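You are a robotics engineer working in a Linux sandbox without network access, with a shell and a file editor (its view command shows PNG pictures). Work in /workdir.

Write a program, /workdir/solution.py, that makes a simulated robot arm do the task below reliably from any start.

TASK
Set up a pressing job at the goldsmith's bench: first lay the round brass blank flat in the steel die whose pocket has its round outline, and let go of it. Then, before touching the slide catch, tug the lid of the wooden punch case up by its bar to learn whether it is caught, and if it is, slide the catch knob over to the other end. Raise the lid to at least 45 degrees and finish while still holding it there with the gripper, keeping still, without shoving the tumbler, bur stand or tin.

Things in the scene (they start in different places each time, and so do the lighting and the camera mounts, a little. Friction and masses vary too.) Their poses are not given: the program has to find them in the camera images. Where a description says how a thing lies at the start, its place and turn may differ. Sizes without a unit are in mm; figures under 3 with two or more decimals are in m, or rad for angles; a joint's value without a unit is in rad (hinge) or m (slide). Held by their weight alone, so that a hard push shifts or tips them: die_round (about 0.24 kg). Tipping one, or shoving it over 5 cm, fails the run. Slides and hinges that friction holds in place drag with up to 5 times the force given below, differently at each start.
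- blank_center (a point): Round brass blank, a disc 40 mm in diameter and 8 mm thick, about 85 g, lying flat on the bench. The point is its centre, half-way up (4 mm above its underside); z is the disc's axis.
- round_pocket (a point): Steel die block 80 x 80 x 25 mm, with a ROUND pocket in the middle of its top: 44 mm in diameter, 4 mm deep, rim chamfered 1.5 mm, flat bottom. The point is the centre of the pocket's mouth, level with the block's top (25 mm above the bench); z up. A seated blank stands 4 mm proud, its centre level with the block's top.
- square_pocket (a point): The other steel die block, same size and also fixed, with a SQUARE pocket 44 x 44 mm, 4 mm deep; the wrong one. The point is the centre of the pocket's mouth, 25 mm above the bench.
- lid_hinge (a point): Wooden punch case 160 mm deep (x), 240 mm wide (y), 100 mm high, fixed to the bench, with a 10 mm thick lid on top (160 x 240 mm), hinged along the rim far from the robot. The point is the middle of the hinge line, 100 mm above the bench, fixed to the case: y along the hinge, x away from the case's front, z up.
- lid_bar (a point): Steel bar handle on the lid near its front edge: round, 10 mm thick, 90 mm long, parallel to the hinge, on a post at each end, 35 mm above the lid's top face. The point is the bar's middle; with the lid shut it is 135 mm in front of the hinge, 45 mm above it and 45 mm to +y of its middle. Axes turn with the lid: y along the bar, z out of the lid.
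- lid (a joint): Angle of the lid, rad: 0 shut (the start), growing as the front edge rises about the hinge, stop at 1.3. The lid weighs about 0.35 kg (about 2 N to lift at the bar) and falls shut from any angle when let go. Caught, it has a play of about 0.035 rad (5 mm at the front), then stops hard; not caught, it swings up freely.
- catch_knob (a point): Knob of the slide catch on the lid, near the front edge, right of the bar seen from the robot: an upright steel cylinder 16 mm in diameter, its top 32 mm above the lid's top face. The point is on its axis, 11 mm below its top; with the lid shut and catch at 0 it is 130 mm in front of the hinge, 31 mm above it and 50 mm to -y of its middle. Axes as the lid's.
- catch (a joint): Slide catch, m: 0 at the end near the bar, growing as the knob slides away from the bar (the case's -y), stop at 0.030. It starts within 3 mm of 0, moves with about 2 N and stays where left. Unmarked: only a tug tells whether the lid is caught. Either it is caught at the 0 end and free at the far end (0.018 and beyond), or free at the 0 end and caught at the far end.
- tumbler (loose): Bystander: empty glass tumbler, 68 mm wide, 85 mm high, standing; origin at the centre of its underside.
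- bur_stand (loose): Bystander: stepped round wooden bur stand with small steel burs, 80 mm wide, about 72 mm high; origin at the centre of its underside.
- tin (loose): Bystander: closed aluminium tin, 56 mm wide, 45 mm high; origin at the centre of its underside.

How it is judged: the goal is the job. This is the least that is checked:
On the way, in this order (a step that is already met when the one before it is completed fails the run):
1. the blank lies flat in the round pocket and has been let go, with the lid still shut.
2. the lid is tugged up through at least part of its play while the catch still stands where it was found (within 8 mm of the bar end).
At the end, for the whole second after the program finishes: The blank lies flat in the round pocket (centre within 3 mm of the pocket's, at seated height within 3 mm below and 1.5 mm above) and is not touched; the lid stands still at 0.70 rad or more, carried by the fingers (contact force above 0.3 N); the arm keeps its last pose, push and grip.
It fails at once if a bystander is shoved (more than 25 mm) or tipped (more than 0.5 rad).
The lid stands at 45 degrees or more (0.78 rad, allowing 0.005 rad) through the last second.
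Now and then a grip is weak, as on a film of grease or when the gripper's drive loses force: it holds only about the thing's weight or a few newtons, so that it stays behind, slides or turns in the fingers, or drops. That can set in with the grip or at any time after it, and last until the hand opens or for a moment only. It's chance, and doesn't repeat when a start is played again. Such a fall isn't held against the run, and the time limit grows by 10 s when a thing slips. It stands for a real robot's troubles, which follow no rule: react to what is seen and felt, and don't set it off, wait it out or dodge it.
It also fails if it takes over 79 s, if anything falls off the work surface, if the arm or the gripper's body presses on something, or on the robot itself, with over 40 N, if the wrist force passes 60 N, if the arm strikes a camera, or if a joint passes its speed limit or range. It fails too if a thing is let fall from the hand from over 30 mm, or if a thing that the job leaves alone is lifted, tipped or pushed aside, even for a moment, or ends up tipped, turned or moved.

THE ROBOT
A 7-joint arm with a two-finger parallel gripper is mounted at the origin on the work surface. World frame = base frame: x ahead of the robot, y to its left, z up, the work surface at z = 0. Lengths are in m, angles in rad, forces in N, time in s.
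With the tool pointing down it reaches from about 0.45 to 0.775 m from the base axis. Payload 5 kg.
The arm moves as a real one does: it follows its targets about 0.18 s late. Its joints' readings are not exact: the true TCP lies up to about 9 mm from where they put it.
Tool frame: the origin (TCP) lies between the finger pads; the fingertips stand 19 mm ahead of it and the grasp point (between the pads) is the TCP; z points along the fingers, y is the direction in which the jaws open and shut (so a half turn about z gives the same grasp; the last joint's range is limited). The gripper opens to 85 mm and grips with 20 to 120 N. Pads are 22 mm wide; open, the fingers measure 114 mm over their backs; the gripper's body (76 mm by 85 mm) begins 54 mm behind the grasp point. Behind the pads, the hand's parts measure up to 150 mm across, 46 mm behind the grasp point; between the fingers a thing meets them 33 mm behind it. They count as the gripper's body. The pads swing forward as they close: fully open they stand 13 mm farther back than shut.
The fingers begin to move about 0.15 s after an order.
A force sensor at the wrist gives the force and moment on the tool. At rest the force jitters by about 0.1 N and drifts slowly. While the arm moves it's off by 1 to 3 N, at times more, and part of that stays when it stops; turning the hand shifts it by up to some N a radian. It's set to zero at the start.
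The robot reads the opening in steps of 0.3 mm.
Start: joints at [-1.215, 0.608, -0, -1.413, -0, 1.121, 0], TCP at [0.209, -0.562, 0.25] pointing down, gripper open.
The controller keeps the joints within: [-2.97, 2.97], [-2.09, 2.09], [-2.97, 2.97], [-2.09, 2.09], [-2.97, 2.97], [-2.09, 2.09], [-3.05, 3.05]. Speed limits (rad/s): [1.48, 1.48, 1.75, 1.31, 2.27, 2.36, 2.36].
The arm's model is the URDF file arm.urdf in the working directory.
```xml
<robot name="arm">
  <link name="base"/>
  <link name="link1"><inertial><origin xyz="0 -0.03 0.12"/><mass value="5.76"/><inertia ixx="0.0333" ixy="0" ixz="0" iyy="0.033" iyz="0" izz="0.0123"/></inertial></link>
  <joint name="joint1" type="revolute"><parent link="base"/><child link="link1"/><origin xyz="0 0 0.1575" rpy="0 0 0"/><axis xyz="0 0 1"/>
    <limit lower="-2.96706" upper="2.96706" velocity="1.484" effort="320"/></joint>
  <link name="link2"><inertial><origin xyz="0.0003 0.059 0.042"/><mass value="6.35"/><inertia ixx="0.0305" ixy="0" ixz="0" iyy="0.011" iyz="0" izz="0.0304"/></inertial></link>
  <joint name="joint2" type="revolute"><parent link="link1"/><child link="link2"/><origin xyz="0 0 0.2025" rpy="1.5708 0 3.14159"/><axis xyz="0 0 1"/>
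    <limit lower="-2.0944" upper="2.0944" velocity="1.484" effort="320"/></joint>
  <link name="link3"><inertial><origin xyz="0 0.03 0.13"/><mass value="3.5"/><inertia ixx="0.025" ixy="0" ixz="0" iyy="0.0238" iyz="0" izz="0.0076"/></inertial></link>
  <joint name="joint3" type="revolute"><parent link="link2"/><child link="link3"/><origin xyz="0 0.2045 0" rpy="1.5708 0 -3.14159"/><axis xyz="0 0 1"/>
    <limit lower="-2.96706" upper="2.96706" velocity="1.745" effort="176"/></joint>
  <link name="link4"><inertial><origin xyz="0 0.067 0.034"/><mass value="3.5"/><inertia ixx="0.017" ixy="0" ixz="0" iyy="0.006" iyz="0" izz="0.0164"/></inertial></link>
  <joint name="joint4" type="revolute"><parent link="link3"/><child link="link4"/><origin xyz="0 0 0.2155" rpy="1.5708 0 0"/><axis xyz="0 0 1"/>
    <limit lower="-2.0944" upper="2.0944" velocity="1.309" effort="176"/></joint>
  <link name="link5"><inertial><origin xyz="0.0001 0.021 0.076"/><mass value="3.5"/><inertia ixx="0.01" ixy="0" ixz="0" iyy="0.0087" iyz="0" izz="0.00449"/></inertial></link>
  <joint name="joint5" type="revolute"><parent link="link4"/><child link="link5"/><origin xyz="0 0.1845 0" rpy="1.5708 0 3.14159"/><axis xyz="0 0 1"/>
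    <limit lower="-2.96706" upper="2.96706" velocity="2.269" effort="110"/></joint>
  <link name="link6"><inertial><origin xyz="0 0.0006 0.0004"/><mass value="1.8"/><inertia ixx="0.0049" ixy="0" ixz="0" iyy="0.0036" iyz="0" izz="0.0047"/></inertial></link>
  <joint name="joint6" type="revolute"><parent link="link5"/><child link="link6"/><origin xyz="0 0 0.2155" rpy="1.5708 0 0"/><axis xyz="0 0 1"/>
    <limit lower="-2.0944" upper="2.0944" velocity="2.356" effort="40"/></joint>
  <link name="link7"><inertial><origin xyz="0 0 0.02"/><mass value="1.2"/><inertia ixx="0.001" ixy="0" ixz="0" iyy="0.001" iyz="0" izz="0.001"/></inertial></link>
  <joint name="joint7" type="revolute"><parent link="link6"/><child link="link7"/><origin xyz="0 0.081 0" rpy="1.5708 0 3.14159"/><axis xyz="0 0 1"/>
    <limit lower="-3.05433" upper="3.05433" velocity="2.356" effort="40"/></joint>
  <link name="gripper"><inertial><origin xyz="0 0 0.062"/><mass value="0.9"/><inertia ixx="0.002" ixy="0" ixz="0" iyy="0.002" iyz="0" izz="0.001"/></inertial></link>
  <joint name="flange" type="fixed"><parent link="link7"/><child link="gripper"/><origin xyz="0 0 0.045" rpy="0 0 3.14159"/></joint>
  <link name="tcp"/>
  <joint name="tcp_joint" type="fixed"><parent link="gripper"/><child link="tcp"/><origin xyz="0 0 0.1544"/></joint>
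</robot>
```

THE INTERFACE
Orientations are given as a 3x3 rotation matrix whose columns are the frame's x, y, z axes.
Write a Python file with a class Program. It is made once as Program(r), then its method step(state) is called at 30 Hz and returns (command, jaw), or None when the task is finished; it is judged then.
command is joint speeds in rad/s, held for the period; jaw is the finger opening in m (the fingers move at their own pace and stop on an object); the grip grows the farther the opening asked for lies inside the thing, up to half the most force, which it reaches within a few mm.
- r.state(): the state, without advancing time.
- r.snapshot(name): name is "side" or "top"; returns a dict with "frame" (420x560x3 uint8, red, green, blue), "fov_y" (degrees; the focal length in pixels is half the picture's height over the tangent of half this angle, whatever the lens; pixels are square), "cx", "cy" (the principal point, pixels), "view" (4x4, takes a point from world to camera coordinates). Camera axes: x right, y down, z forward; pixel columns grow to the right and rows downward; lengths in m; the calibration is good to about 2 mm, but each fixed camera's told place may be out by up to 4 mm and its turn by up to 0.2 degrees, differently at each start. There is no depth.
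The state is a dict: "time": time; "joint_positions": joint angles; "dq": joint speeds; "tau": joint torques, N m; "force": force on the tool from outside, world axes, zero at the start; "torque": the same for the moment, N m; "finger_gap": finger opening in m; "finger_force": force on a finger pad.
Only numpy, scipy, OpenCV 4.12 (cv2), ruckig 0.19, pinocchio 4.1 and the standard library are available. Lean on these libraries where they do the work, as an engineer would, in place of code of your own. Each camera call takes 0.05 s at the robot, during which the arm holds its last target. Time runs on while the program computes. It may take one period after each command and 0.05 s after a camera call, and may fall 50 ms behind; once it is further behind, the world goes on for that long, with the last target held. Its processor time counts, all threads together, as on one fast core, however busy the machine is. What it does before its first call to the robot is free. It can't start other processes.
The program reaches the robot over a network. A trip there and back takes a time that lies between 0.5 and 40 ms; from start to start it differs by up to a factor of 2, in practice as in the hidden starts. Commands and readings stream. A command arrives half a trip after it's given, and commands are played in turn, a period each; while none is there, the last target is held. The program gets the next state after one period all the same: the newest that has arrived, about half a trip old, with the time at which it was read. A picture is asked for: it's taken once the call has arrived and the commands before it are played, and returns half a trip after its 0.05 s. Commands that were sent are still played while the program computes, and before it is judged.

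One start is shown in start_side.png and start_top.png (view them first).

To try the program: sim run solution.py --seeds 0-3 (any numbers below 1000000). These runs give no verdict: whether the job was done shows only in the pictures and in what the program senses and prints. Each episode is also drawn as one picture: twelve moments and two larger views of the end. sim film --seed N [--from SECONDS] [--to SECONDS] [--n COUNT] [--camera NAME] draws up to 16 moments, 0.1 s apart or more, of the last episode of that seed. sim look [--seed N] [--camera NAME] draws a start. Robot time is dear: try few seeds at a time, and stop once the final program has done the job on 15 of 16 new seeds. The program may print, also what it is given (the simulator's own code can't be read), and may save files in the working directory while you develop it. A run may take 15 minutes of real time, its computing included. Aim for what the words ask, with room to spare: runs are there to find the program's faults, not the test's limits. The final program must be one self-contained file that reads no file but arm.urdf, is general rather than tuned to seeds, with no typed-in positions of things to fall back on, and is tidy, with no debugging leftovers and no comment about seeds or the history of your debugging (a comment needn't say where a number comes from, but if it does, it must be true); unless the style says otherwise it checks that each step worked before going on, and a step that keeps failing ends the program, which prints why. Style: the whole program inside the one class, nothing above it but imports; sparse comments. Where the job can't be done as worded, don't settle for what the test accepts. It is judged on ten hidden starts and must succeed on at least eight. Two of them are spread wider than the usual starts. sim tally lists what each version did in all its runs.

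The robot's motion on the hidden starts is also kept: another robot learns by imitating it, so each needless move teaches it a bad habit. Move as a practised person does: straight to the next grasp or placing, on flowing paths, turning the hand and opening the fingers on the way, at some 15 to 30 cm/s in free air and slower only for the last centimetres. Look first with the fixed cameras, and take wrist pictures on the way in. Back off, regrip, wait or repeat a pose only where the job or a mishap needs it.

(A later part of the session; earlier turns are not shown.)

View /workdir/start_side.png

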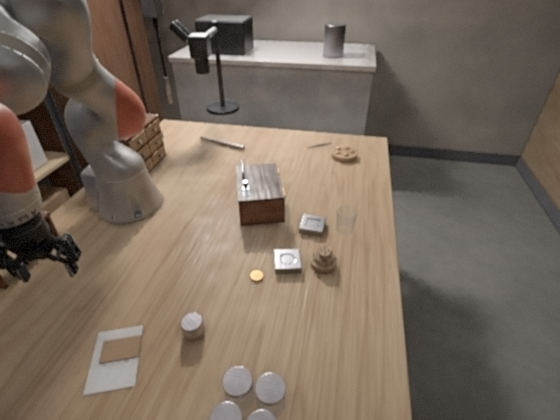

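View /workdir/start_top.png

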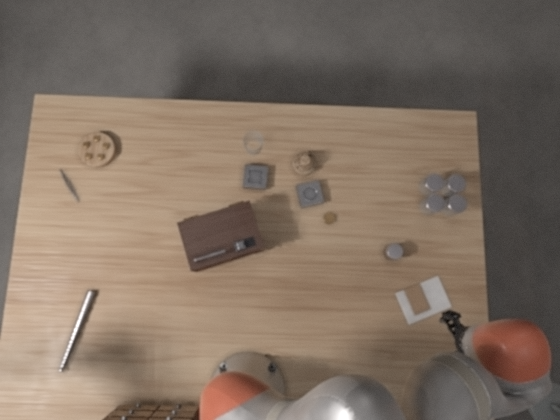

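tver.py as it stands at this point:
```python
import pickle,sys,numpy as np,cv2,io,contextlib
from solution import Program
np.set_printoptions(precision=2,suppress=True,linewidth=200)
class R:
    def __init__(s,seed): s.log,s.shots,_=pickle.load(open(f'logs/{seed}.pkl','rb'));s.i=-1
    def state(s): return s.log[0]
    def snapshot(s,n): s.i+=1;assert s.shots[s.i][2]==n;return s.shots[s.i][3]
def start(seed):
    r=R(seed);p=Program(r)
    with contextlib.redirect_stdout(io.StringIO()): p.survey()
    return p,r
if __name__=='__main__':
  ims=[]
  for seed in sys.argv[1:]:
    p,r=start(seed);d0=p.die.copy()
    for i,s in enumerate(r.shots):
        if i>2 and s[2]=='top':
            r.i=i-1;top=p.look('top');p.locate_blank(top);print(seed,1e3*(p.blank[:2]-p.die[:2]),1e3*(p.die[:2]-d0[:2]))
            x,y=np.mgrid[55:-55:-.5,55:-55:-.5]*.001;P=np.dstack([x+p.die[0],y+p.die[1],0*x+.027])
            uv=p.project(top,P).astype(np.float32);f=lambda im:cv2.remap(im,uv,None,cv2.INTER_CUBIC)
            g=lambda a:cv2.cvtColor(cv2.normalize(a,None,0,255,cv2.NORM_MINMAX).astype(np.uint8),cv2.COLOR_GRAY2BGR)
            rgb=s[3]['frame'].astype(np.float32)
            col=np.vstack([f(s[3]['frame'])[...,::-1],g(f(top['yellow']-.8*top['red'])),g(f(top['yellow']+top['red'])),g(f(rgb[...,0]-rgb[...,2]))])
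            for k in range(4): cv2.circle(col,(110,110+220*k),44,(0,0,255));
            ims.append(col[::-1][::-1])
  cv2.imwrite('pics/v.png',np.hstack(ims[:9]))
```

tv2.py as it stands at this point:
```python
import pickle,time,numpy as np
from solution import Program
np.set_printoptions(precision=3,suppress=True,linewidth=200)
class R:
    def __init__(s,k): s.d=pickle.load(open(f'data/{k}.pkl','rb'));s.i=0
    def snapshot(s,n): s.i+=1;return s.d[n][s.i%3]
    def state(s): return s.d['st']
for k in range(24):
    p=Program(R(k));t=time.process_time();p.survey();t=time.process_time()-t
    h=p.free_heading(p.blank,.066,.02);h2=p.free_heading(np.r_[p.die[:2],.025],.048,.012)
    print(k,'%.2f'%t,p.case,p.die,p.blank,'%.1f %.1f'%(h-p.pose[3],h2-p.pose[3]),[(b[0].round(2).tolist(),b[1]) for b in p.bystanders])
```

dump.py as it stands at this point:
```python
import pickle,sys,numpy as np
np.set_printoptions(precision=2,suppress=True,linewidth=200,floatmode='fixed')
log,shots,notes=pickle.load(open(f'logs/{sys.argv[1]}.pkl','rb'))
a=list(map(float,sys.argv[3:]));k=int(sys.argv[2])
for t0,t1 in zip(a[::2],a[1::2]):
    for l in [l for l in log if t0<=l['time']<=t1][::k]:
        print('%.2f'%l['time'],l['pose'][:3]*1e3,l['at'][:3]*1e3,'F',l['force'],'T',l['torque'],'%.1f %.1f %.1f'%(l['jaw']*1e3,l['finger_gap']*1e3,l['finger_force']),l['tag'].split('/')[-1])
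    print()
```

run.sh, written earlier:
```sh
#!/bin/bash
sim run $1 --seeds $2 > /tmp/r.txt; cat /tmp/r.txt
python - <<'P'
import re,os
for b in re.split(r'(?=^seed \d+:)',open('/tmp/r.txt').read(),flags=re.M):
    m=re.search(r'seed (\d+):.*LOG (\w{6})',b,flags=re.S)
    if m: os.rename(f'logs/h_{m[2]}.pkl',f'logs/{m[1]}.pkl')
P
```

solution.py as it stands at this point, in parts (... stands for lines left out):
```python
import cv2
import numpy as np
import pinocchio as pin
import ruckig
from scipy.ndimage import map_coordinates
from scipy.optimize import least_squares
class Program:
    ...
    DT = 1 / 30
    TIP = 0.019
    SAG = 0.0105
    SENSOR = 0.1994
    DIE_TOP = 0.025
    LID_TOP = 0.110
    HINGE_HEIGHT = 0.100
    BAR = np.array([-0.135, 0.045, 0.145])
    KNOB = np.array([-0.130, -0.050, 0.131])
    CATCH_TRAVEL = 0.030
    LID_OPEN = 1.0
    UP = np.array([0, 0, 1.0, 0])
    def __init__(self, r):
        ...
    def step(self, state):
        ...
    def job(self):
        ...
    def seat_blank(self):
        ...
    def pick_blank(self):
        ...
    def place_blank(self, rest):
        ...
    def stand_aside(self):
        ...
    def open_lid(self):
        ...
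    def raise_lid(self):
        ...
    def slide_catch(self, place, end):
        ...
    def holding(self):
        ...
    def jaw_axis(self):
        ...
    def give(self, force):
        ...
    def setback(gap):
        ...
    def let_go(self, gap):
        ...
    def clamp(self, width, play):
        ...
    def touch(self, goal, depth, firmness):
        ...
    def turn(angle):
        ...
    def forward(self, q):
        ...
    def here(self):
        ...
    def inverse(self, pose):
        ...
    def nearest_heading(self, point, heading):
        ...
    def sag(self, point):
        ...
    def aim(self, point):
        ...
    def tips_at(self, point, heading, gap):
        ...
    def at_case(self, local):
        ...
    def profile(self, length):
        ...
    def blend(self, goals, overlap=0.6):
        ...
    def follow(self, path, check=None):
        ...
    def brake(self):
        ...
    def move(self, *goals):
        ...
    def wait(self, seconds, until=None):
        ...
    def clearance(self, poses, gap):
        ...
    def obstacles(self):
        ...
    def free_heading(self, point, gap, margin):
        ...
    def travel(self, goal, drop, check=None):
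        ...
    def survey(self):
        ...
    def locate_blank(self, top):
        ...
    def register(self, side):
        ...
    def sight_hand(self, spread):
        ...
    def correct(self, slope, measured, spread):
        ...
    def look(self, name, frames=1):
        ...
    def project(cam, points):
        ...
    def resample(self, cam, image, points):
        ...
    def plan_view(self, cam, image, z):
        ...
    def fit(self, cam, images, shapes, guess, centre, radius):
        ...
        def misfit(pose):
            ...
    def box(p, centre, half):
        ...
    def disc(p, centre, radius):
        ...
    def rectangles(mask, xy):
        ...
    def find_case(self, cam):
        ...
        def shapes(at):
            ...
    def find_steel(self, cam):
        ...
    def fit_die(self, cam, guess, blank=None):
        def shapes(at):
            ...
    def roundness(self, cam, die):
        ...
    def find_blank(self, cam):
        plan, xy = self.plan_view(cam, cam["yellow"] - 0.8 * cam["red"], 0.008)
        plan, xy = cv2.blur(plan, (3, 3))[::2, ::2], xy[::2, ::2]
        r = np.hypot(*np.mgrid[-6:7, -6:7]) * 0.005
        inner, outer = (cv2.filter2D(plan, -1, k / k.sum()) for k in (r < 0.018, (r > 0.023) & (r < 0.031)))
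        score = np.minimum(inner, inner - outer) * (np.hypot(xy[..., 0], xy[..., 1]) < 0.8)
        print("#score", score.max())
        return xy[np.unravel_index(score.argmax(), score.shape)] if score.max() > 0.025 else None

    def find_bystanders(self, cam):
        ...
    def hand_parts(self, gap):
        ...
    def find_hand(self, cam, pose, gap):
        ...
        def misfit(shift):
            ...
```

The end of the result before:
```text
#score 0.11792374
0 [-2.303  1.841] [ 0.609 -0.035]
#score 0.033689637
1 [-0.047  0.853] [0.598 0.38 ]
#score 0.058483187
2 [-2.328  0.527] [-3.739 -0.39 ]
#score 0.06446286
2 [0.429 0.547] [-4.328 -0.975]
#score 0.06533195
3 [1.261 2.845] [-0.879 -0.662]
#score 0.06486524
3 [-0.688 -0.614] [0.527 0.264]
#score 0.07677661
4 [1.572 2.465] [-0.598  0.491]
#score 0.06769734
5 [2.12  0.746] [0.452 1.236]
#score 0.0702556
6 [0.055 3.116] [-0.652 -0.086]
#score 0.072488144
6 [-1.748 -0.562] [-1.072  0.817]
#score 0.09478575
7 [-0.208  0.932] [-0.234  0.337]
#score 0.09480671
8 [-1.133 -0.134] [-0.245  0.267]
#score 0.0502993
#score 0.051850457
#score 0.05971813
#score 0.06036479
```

```bash
cd /workdir; sed -i 's/np.minimum(inner, inner - outer)/np.minimum(inner + 0.02, inner - outer)/; s/score.max() > 0.025 else/score.max() > 0.033 else/' solution.py
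python tver.py 1 | head -1; python tv2.py | grep score | sort | head -2
cat > inj.py <<'E'

_Logged = Program
class Program(_Logged):
    count = {}
    def step(s, st):
        out = super().step(st)
        if out is None: return out
        for i, (tag, t0, n, extra) in enumerate(FAULTS):
            c = s.count.get(i, 0)
            if tag in s.r.tag or t0 <= c < t0 + n: s.count[i] = c + 1
            if t0 <= c < t0 + n:
                if c == t0: print('@inject', tag, round(st['time'], 2))
                out = out[0], max(out[1], extra)
        return out
E
mk(){ (cat solution.py logger.py; echo "FAULTS=$1"; cat inj.py) > $2; }
mk "[('place_blank/travel',26,5,0.044),('raise_lid',75,5,0.03)]" f1.py
mk "[('place_blank/travel',0,6,0.044),('slide_catch',58,25,0.019)]" f2.py
(./run.sh f1.py 9-10; ./run.sh f2.py 5 ) | grep -v -e '#travel' -e '#hand' -e '#score'
```

```text
#score 0.053689636
#score 0.0502993
#score 0.051850457
seed 9: stopped at 13.76 s: the force at the wrist passed 60 N (13.76 s, 0.44 s of it while the program computed)
  peaks (forces smoothed over 0.04 s; joint_speed as a share of its limit): {'wrist_N': 63.35, 'joint_speed': 0.54}
  printed:
    #pick [ 0.547 -0.135  0.   ] -2.7856904418176276 [-2.412  5.371 -0.064]
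    @inject place_blank/travel 7.4
    The blank was dropped.
    #verify [-63.618 -28.368] dropped
    The blank lies 70 mm from the pocket's centre; picking it up again.
    LOG 19a92e
seed 10: stopped at 25.44 s: the force at the wrist passed 60 N (25.44 s, 0.19 s of it while the program computed)
  peaks (forces smoothed over 0.04 s; joint_speed as a share of its limit): {'wrist_N': 62.73, 'joint_speed': 0.73}
  printed:
    #pick [ 0.428 -0.112  0.   ] -2.785764598394496 [-6.863  2.516 -0.357]
    @inject place_blank/travel 7.01
    The blank was dropped.
    #verify [-185.94  -66.88] dropped
    The blank lies 198 mm from the pocket's centre; picking it up again.
    #pick [ 0.527 -0.079  0.   ] -2.785764598394496 [-6.589  2.352 -0.239]
    #place [ 0.713 -0.012  0.188] -2.785764598394496 [0.979 0.196 0.003] 0.038125 21.402948796749115
    #high -0.5960363530776447 [16.131  9.836]
    #verify [0.243 0.733] seated
    #clamp 0.014334999999999999 -1.0 0.009455 17.80170053243637 [ 3.246  3.06  -0.969]
    @inject raise_lid 25.02
    LOG cf4461
seed 9 drawn, picture: /workdir/pics/film_39_9.png
seed 10 drawn, picture: /workdir/pics/film_39_10.png
2 run
seed 5: ran (30.32 s, 0.12 s of it while the program computed)
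  peaks (forces smoothed over 0.04 s; joint_speed as a share of its limit): {'wrist_N': 23.63, 'joint_speed': 0.48}
  printed:
    @inject place_blank/travel 0.0
    #pick [ 0.472 -0.257  0.   ] -2.785714652029068 [-9.92   7.845 -0.17 ]
    #place [ 0.599 -0.227  3.135] -2.785714652029068 [-0.184  0.058  0.002] 0.038125 21.600615084171295
    #high -0.08573726841960838 [22.534  7.452]
    #verify [2.196 0.533] seated
    #clamp 0.010065 -1.0 0.009455 10.9412182867527 [ 2.178  1.046 -0.861]
    #caught 0.05185306019286601 -0.000512930616428339 [  1.412  -0.034 -13.073]
    The lid is caught; sliding the catch over.
    @inject slide_catch 17.58
    #clamp 0.01769 -1.0 0.01525 15.01720055937767 [2.828 2.836 0.013]
    The knob slipped; taking it again.
    #clamp 0.01769 -1.0 0.01525 14.966634213924408 [ 4.249  2.596 -0.232]
    #stop 0.03066666666666658 14.15500473048078 2.5682605094975024
    #clamp 0.010065 -1.0 0.009455 11.337074339389801 [ 2.061  0.882 -0.719]
    #open 1.0 0.0008637672133352569 [-2.976  4.918  0.337] 0.009455 17.47998744249344
    Done: the blank is seated and the lid is held open.
    LOG 41b32c
seed 5 drawn, picture: /workdir/pics/film_40_5.png
1 run
```

```bash
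cd /workdir; python dump.py 9 3 6.9 8.2 12 14 | cut -c1-140; python dump.py 10 1 24.9 26| cut -c1-140; sim film --seed 9 --from 7 --to 13.7 --n 12
```

View /workdir/pics/film_39_9.png

```text
6.90 [ 550.56 -139.25   54.69] [ 549.03 -140.02   31.58] F [ 0.38  0.03 -1.79] T [ 0.01 -0.00 -0.01] 37.8 38.1 21.6 follow
7.00 [ 556.24 -136.10   62.85] [ 549.25 -139.91   40.43] F [-1.42 -0.09 -0.98] T [-0.02  0.02  0.01] 37.8 38.1 21.6 follow
7.10 [ 567.16 -130.05   66.05] [ 550.85 -139.19   50.50] F [-0.53 -1.01 -1.43] T [-0.03  0.04 -0.01] 37.8 38.1 21.6 follow
7.20 [ 583.31 -121.09   67.23] [ 555.65 -136.64   58.65] F [-0.37 -1.25 -0.83] T [-0.02  0.06  0.02] 37.8 38.1 21.7 follow
7.30 [ 603.97 -109.64   68.58] [ 565.04 -131.57   63.49] F [-1.36 -1.34 -0.58] T [-0.03  0.06  0.01] 37.8 38.1 21.6 follow
7.40 [626.09 -97.37  70.03] [ 579.33 -123.78   65.99] F [-0.97 -1.35 -0.33] T [-0.02  0.05  0.01] 37.8 38.1 21.6 follow
7.50 [646.19 -86.23  71.34] [ 597.97 -113.67   67.77] F [-1.37 -1.40 -1.66] T [-0.02  0.02  0.01] 37.8 38.1 21.6 follow
7.60 [661.51 -77.73  72.35] [ 618.68 -102.27   69.30] F [-1.13  0.54 -1.15] T [ 0.00 -0.01 -0.01] 37.8 39.6 2.6 follow
7.70 [671.75 -72.06  72.97] [638.40 -91.29  70.68] F [ 0.10  0.23 -0.05] T [ 0.04 -0.04  0.01] 37.8 43.9 0.0 follow
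7.80 [678.04 -68.57  73.33] [654.59 -82.08  71.73] F [ 1.18  0.68 -1.18] T [ 0.03 -0.06  0.01] 37.8 38.7 0.0 brake
7.90 [680.56 -67.17  73.48] [666.50 -75.27  72.59] F [ 0.88  0.83 -0.81] T [ 0.03 -0.05 -0.01] 37.8 37.8 0.0 brake
8.00 [680.42 -67.29  73.54] [674.22 -70.85  73.00] F [ 0.61  0.49 -0.44] T [ 0.03 -0.05  0.00] 46.0 37.8 0.0 follow
8.10 [678.33 -69.08  74.43] [678.20 -68.48  73.23] F [ 0.25 -0.20 -0.38] T [ 0.03 -0.04  0.00] 46.0 37.8 0.0 follow
8.20 [672.18 -74.33  77.04] [679.40 -67.92  73.47] F [ 0.20  0.18 -0.41] T [ 0.03 -0.05  0.01] 46.0 43.6 0.0 follow

12.02 [ 581.93 -128.31  102.20] [ 543.34 -166.65  121.46] F [ 0.59 -0.71  1.39] T [-0.02 -0.02 -0.00] 66.0 65.9 0.0 follow
12.12 [ 595.35 -115.28   95.58] [ 559.93 -150.58  113.31] F [-0.74  2.16 -2.59] T [ 0.01 -0.01  0.01] 66.0 65.9 0.0 follow
12.22 [ 605.10 -105.81   89.23] [ 575.84 -135.03  105.46] F [ 0.62 -1.62 -1.40] T [ 0.01 -0.04  0.02] 66.0 65.9 0.0 follow
12.32 [611.16 -99.93  79.75] [ 589.66 -121.42   98.46] F [ 0.35  0.94 -0.16] T [ 0.03 -0.05  0.01] 66.0 65.9 0.0 follow
12.42 [613.62 -97.55  66.93] [ 600.41 -110.83   91.42] F [-0.56  1.67  0.43] T [ 0.04 -0.06  0.02] 66.0 65.9 0.0 follow
12.52 [613.90 -97.27  53.58] [ 607.76 -103.55   82.40] F [ 0.74  0.55 -0.20] T [ 0.07 -0.05 -0.00] 66.0 65.9 0.0 follow
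12.62 [613.90 -97.27  42.78] [611.63 -99.68  70.91] F [ 0.59  1.83 -1.05] T [ 0.03 -0.05  0.00] 66.0 65.9 0.0 follow
12.72 [613.90 -97.27  37.45] [613.14 -98.14  58.49] F [ 0.70  0.16 -1.28] T [ 0.01 -0.03  0.01] 66.0 65.9 0.0 follow
12.82 [613.90 -97.27  36.49] [613.57 -97.55  47.78] F [-0.12 -0.17 -1.63] T [ 0.03 -0.01  0.01] 66.0 65.9 0.0 follow
12.92 [613.90 -97.27  36.48] [613.68 -97.42  41.02] F [-0.32 -0.13 -0.33] T [ 0.01 -0.01  0.01] 66.0 65.9 0.0 wait
13.02 [613.90 -97.27  36.48] [613.71 -97.34  38.00] F [ 0.06 -0.02 -0.59] T [ 0.00 -0.02 -0.00] 66.0 65.9 0.0 wait
13.20 [613.93 -97.42  35.96] [613.81 -97.33  36.64] F [-0.34 -0.16 -0.03] T [ 0.01 -0.00 -0.00] 56.0 65.9 0.0 touch
13.30 [614.33 -99.62  33.56] [613.82 -97.34  36.45] F [-0.27 -0.18 -0.07] T [ 0.01 -0.02  0.00] 56.0 65.9 0.0 touch
13.40 [ 615.33 -105.13   28.44] [613.95 -97.67  35.86] F [-0.67  0.13 -0.17] T [ 0.02 -0.02  0.01] 56.0 60.1 0.0 touch
13.50 [ 616.45 -111.37   22.73] [614.37 -99.65  33.74] F [-0.42  0.63 -0.20] T [ 0.04 -0.00  0.01] 56.0 56.1 0.0 touch
13.60 [ 617.17 -115.30   18.91] [ 615.16 -103.88   29.66] F [-0.04  0.93 -0.06] T [ 0.00  0.01 -0.02] 56.0 56.1 0.0 touch
13.70 [ 617.29 -116.02   25.53] [ 616.18 -109.05   25.03] F [-3.70  9.24 45.35] T [ 3.25  1.36 -0.03] 56.0 56.1 23.3 touch

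24.93 [502.13 259.61 214.40] [490.39 250.09 198.86] F [-14.06  -4.37   6.97] T [-0.95  3.00  0.02] 9.0 9.5 19.0 raise_lid
24.96 [503.71 260.97 216.29] [491.86 251.39 201.21] F [-14.83  -4.82   7.79] T [-0.94  3.10  0.02] 9.0 9.5 19.1 raise_lid
24.99 [505.26 262.31 218.08] [493.43 252.72 203.52] F [-15.22  -4.69   8.34] T [-0.93  3.16  0.02] 9.0 9.5 19.1 raise_lid
25.02 [506.81 263.65 219.80] [494.95 254.03 205.73] F [-15.71  -4.01   8.83] T [-0.90  3.23  0.01] 9.0 9.5 19.1 raise_lid
25.06 [508.35 264.99 221.47] [496.53 255.44 207.98] F [-15.98  -4.36   8.85] T [-0.86  3.24  0.02] 9.0 9.5 19.1 raise_lid
25.09 [509.96 266.37 223.13] [498.14 256.84 210.09] F [-15.49  -3.70   9.24] T [-0.83  3.23  0.01] 9.0 9.5 19.1 raise_lid
25.12 [511.66 267.85 224.82] [499.74 258.22 212.17] F [-15.14  -3.20   8.96] T [-0.78  3.22 -0.01] 9.0 9.5 19.1 raise_lid
25.16 [513.32 269.28 226.41] [501.36 259.57 214.16] F [-15.74  -3.45   9.39] T [-0.70  3.18  0.02] 9.0 9.5 19.0 raise_lid
25.19 [515.07 270.80 228.02] [502.95 260.95 216.08] F [-15.86  -3.21   8.82] T [-0.63  3.13  0.00] 9.0 9.5 19.0 raise_lid
25.23 [517.02 272.44 229.67] [504.67 262.41 217.93] F [ 1.18  1.16 -0.20] T [ 0.11 -0.11  0.02] 9.0 11.9 0.1 raise_lid
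25.26 [519.01 274.12 231.28] [506.79 263.83 219.68] F [-1.13 -1.98 -1.74] T [-0.12  0.19  0.03] 9.0 16.5 0.7 raise_lid
25.29 [521.02 275.81 232.83] [508.59 265.22 221.43] F [-0.76 -0.57 -1.50] T [-0.14  0.17  0.02] 9.0 21.3 0.7 raise_lid
25.32 [523.05 277.52 234.33] [510.28 266.64 223.11] F [-1.07 -1.88 -1.67] T [-0.14  0.19  0.03] 9.0 26.5 0.7 raise_lid
25.36 [525.10 279.26 235.77] [511.97 268.06 224.75] F [-1.13 -1.50 -2.61] T [-0.21  0.28  0.02] 9.0 29.6 1.0 raise_lid
25.39 [524.98 279.15 235.77] [513.56 269.40 226.44] F [-21.26 -16.20  27.00] T [-3.58  4.58  0.05] 9.0 27.8 12.8 raise_lid

picture: /workdir/pics/part_0_9.png
```

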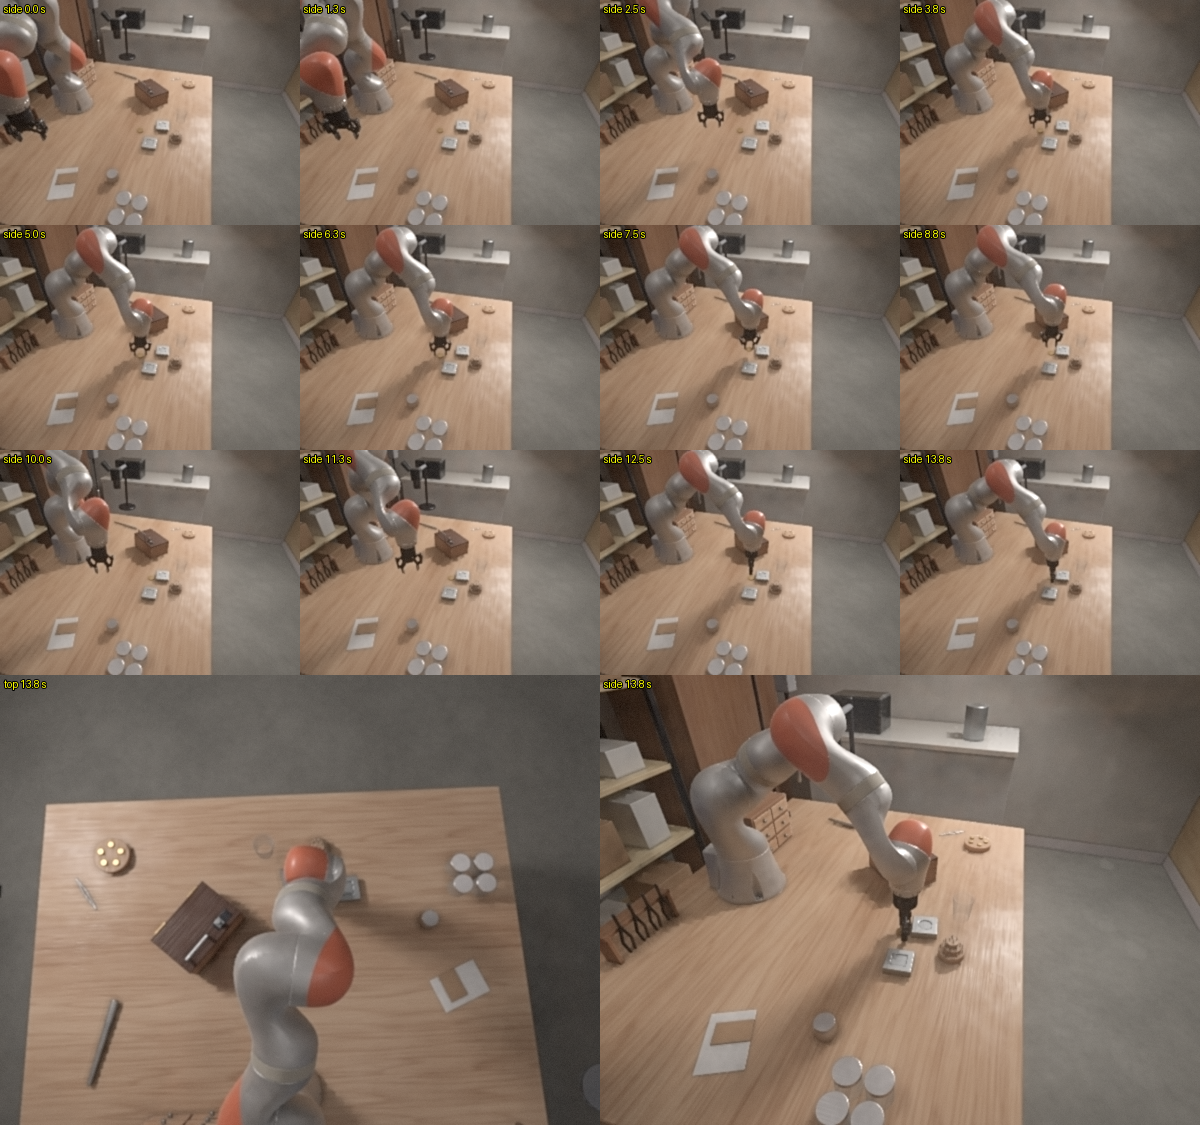

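```bash
cd /workdir; cat > th4.py <<'E'
from tver import *
import solution
ims=[]
for seed in sys.argv[1:]:
    p,r=start(seed)
    for i,s in enumerate(r.shots):
        if i<3 or s[2]!='side': continue
        r.i=i-1;side=p.look('side')
        if 'sight' not in s[0] and not s[0].endswith('_blank/wait') and 'pick' not in s[0] and 'place' not in s[0]: p.empty=side;continue
        l=r.log[s[1]];pose=l['at'].copy();pose[:3]-=p.sag(pose);side['eye']=side['eye']+p.side_offset
        h=p.find_hand(side,pose,l['finger_gap']);print(seed,'%.2f'%pose[3],h)
        u,v=p.project(side,pose[:3]).astype(int);im=cv2.resize(s[3]['frame'][v-45:v+15,u-30:u+30,::-1],None,fx=6,fy=6,interpolation=cv2.INTER_CUBIC)
        for part in p.hand_parts(l['finger_gap']):
            uv=(p.project(side,part@p.turn(pose[3]-np.pi/2).T+pose[:3])+h-[u-30,v-45]+.5)*6
            cv2.polylines(im,[cv2.convexHull(uv.astype(np.int32))],True,(0,255,0))
        ims.append(im)
ims+=[ims[0]*0]*(-len(ims)%5);cv2.imwrite('pics/s.png',np.vstack([np.hstack(ims[i:i+5]) for i in range(0,len(ims),5)]))
E
python th4.py 9 7 3 4 | grep -v '#'
```

View /workdir/pics/s.png

```text
9 -2.79 [-0.196 -1.067]
9 -1.29 [ 0.24  -6.621]
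7 -1.79 [-1.011 -1.815]
7 -2.69 [-2.165 -0.462]
3 2.60 [-0.077 -1.775]
3 3.10 [-0.83  -1.409]
3 3.08 [-0.872 -1.487]
3 3.08 [-0.837 -1.53 ]
4 -2.79 [-2.442 -1.024]
4 -2.79 [-3.728  0.227]
```

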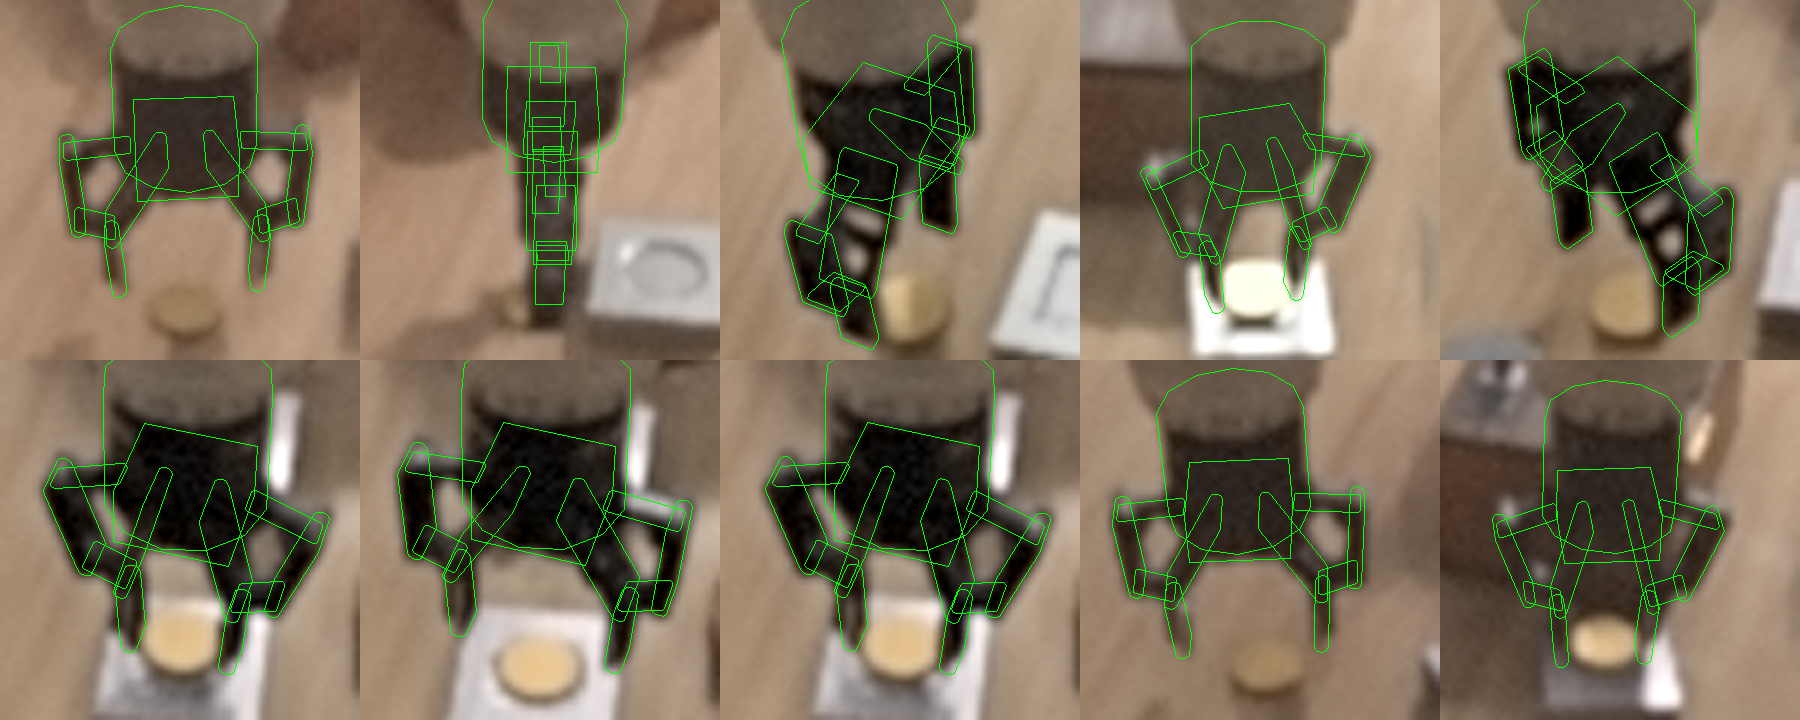

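```bash
cd /workdir; cat > th5.py <<'E'
from tver import *
from scipy.ndimage import map_coordinates
items=[]
for seed in (9,7,3,5,8,1,6,10):
    p,r=start(seed)
    for i,s in enumerate(r.shots):
        if i<3 or s[2]!='side': continue
        r.i=i-1;side=p.look('side')
        if 'pick' not in s[0] and 'place' not in s[0]: p.empty=side;continue
        if 'place' in s[0] and seed not in(3,5,8): continue
        l=r.log[s[1]];pose=l['at'].copy();pose[:3]-=p.sag(pose);side['eye']=side['eye']+p.side_offset
        h=p.find_hand(side,pose,l['finger_gap'])
        items.append([side,p.empty,pose,l['finger_gap'],h if abs(h[1])<6 else np.array([.2,-1.]),seed])
def parts(W,gap):
        g, b = gap / 2, p.setback(gap)
        swing = np.arcsin((g - 0.0057) / 0.0575) - 0.58
        knuckle = (0.0306 + 0.0317 * np.cos(swing), 0.0887 + 0.0317 * np.sin(swing))
        inner, outer = (g + 0.0075, b + 0.0255), (g + 0.0255, b + 0.032)
        links = [((g + W[0], b - 0.015), (g + W[1], b + 0.02), W[2], W[3]), (inner, outer, W[4], W[5]),
                 (inner, (0.0132, 0.0827), W[6], W[7]), (outer, knuckle, W[8], W[9]),(knuckle, (0.0306, 0.0887), W[10], W[11])]
        c, s = np.cos(np.arange(12) * np.pi / 6), np.sin(np.arange(12) * np.pi / 6)
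        P = [np.vstack([np.c_[W[12] * c, W[12] * s, np.full(12, z)] for z in (W[13], 0.15)]+[np.array([(x, y, W[16]) for x in (-W[14], W[14]) for y in (-W[15], W[15])])])]
        for start, end, radius, half in links:
            part = np.vstack([np.c_[np.full(12, x), y + radius * c, z + radius * s] for y, z in (start, end) for x in (-half, half)])
            P += [part, part * (1, -1, 1)]
        return P
def res(W,it,shifts):
        cam,empty,pose,gap=it[:4];n=80
        corner = np.round(p.project(cam, pose[:3] + (0, 0, 0.04))) - n // 2
        mask = np.zeros((8 * n, 8 * n), np.uint8)
        for part in parts(W/1000,gap):
            uv = p.project(cam, part @ p.turn(pose[3] - np.pi / 2).T + pose[:3]) - corner
            cv2.fillConvexPoly(mask, cv2.convexHull(np.round((8 * uv + 3.5) * 16).astype(np.int32)), 255, shift=4)
        mask = cv2.GaussianBlur(np.float32(cv2.resize(mask, (4 * n, 4 * n), interpolation=cv2.INTER_AREA)) / 255, None, 3.3)
        v, u = np.mgrid[:n, :n]
        wrist, tips = (p.project(cam, pose[:3] + (0, 0, z))[1] - corner[1] for z in (0.1, -0.045))
        used = (v > wrist) & (v < tips) & (abs(u - n / 2) < 30)
        seen, behind = (np.exp(cv2.getRectSubPix(c["light"], (n, n), tuple(corner + (n - 1) / 2)))[used] for c in (cam, empty))
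        dark, v, u = np.percentile(seen, 5), v[used], u[used];o=[]
        for shift in shifts:
            cover = map_coordinates(mask, [4 * (v - shift[1]) + 1.5, 4 * (u - shift[0]) + 1.5], order=1, output=float)
            r=(cover * dark + (1 - cover) * behind - seen) / 15;o.append(np.sign(r)*np.sqrt(np.log1p(r*r)))
        return o
W0=np.array([5.1,7.8,3.9,9,1.7,9,3.3,13,3.7,9.8,1.7,5.2,37.2,95,16,24,68]);W=W0.copy();n=len(W);H=np.array([it[4] for it in items]);H0=H.copy()
for k in range(10):
    N=n+2*len(items);A=np.eye(N)*.3;A[:n,:n]+=np.eye(n)*.5;g=np.zeros(N);g[:n]=.5*(W-W0);tot=0
    for i,it in enumerate(items):
        h=H[i];r0,a,b,c,d=res(W,it,[h,h+[.1,0],h-[.1,0],h+[0,.1],h-[0,.1]])
        J=np.array([(res(W+.5*e,it,[h])[0]-res(W-.5*e,it,[h])[0]) for e in np.eye(n)]+[(a-b)/.2,(c-d)/.2]).T
        ix=np.r_[:n,n+2*i,n+2*i+1];A[np.ix_(ix,ix)]+=J.T@J;g[ix]+=J.T@r0;tot+=r0@r0
    d=-np.linalg.solve(A,g);W+=d[:n];H+=d[n:].reshape(-1,2)
    if k%3==0: print(tot)
print(W)
for it,h,h0 in zip(items,H,H0): print(it[5],'%.2f'%it[2][3],h0,h)
E
OMP_NUM_THREADS=1 python th5.py | grep -v '#'
```

```text
15465.313792202558
14263.865858339148
14219.18464613325
14188.354633940537
[ 4.98   7.305  4.203  7.095  3.481  5.659  4.277 11.447  3.998 10.723  3.982  1.696 38.3   89.908 12.655 18.934 60.9  ]
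9 -2.79 [-0.196 -1.067] [-0.189 -1.077]
9 -1.29 [ 0.2 -1. ] [ 0.196 -3.718]
7 -1.79 [-1.011 -1.815] [-0.711 -1.934]
3 2.60 [-0.077 -1.775] [-0.364 -1.701]
3 3.10 [-0.83  -1.409] [-0.858 -1.518]
3 3.08 [-0.872 -1.487] [-0.931 -1.467]
3 3.08 [-0.837 -1.53 ] [-0.911 -1.614]
5 -2.79 [-2.262 -2.191] [-2.235 -2.13 ]
5 -2.79 [-2.743 -2.234] [-2.692 -2.24 ]
8 -2.79 [-0.276 -0.76 ] [-0.252 -0.647]
8 -2.79 [-1.283 -0.425] [-1.245 -0.447]
1 -2.79 [-2.224 -2.463] [-2.239 -2.507]
6 -2.79 [-1.411 -0.537] [-1.361 -0.631]
6 -3.03 [-1.687 -0.052] [-1.687 -0.164]
10 -2.79 [-1.585 -0.696] [-1.556 -0.737]
10 -2.79 [-1.61  -0.653] [-1.616 -0.684]
```

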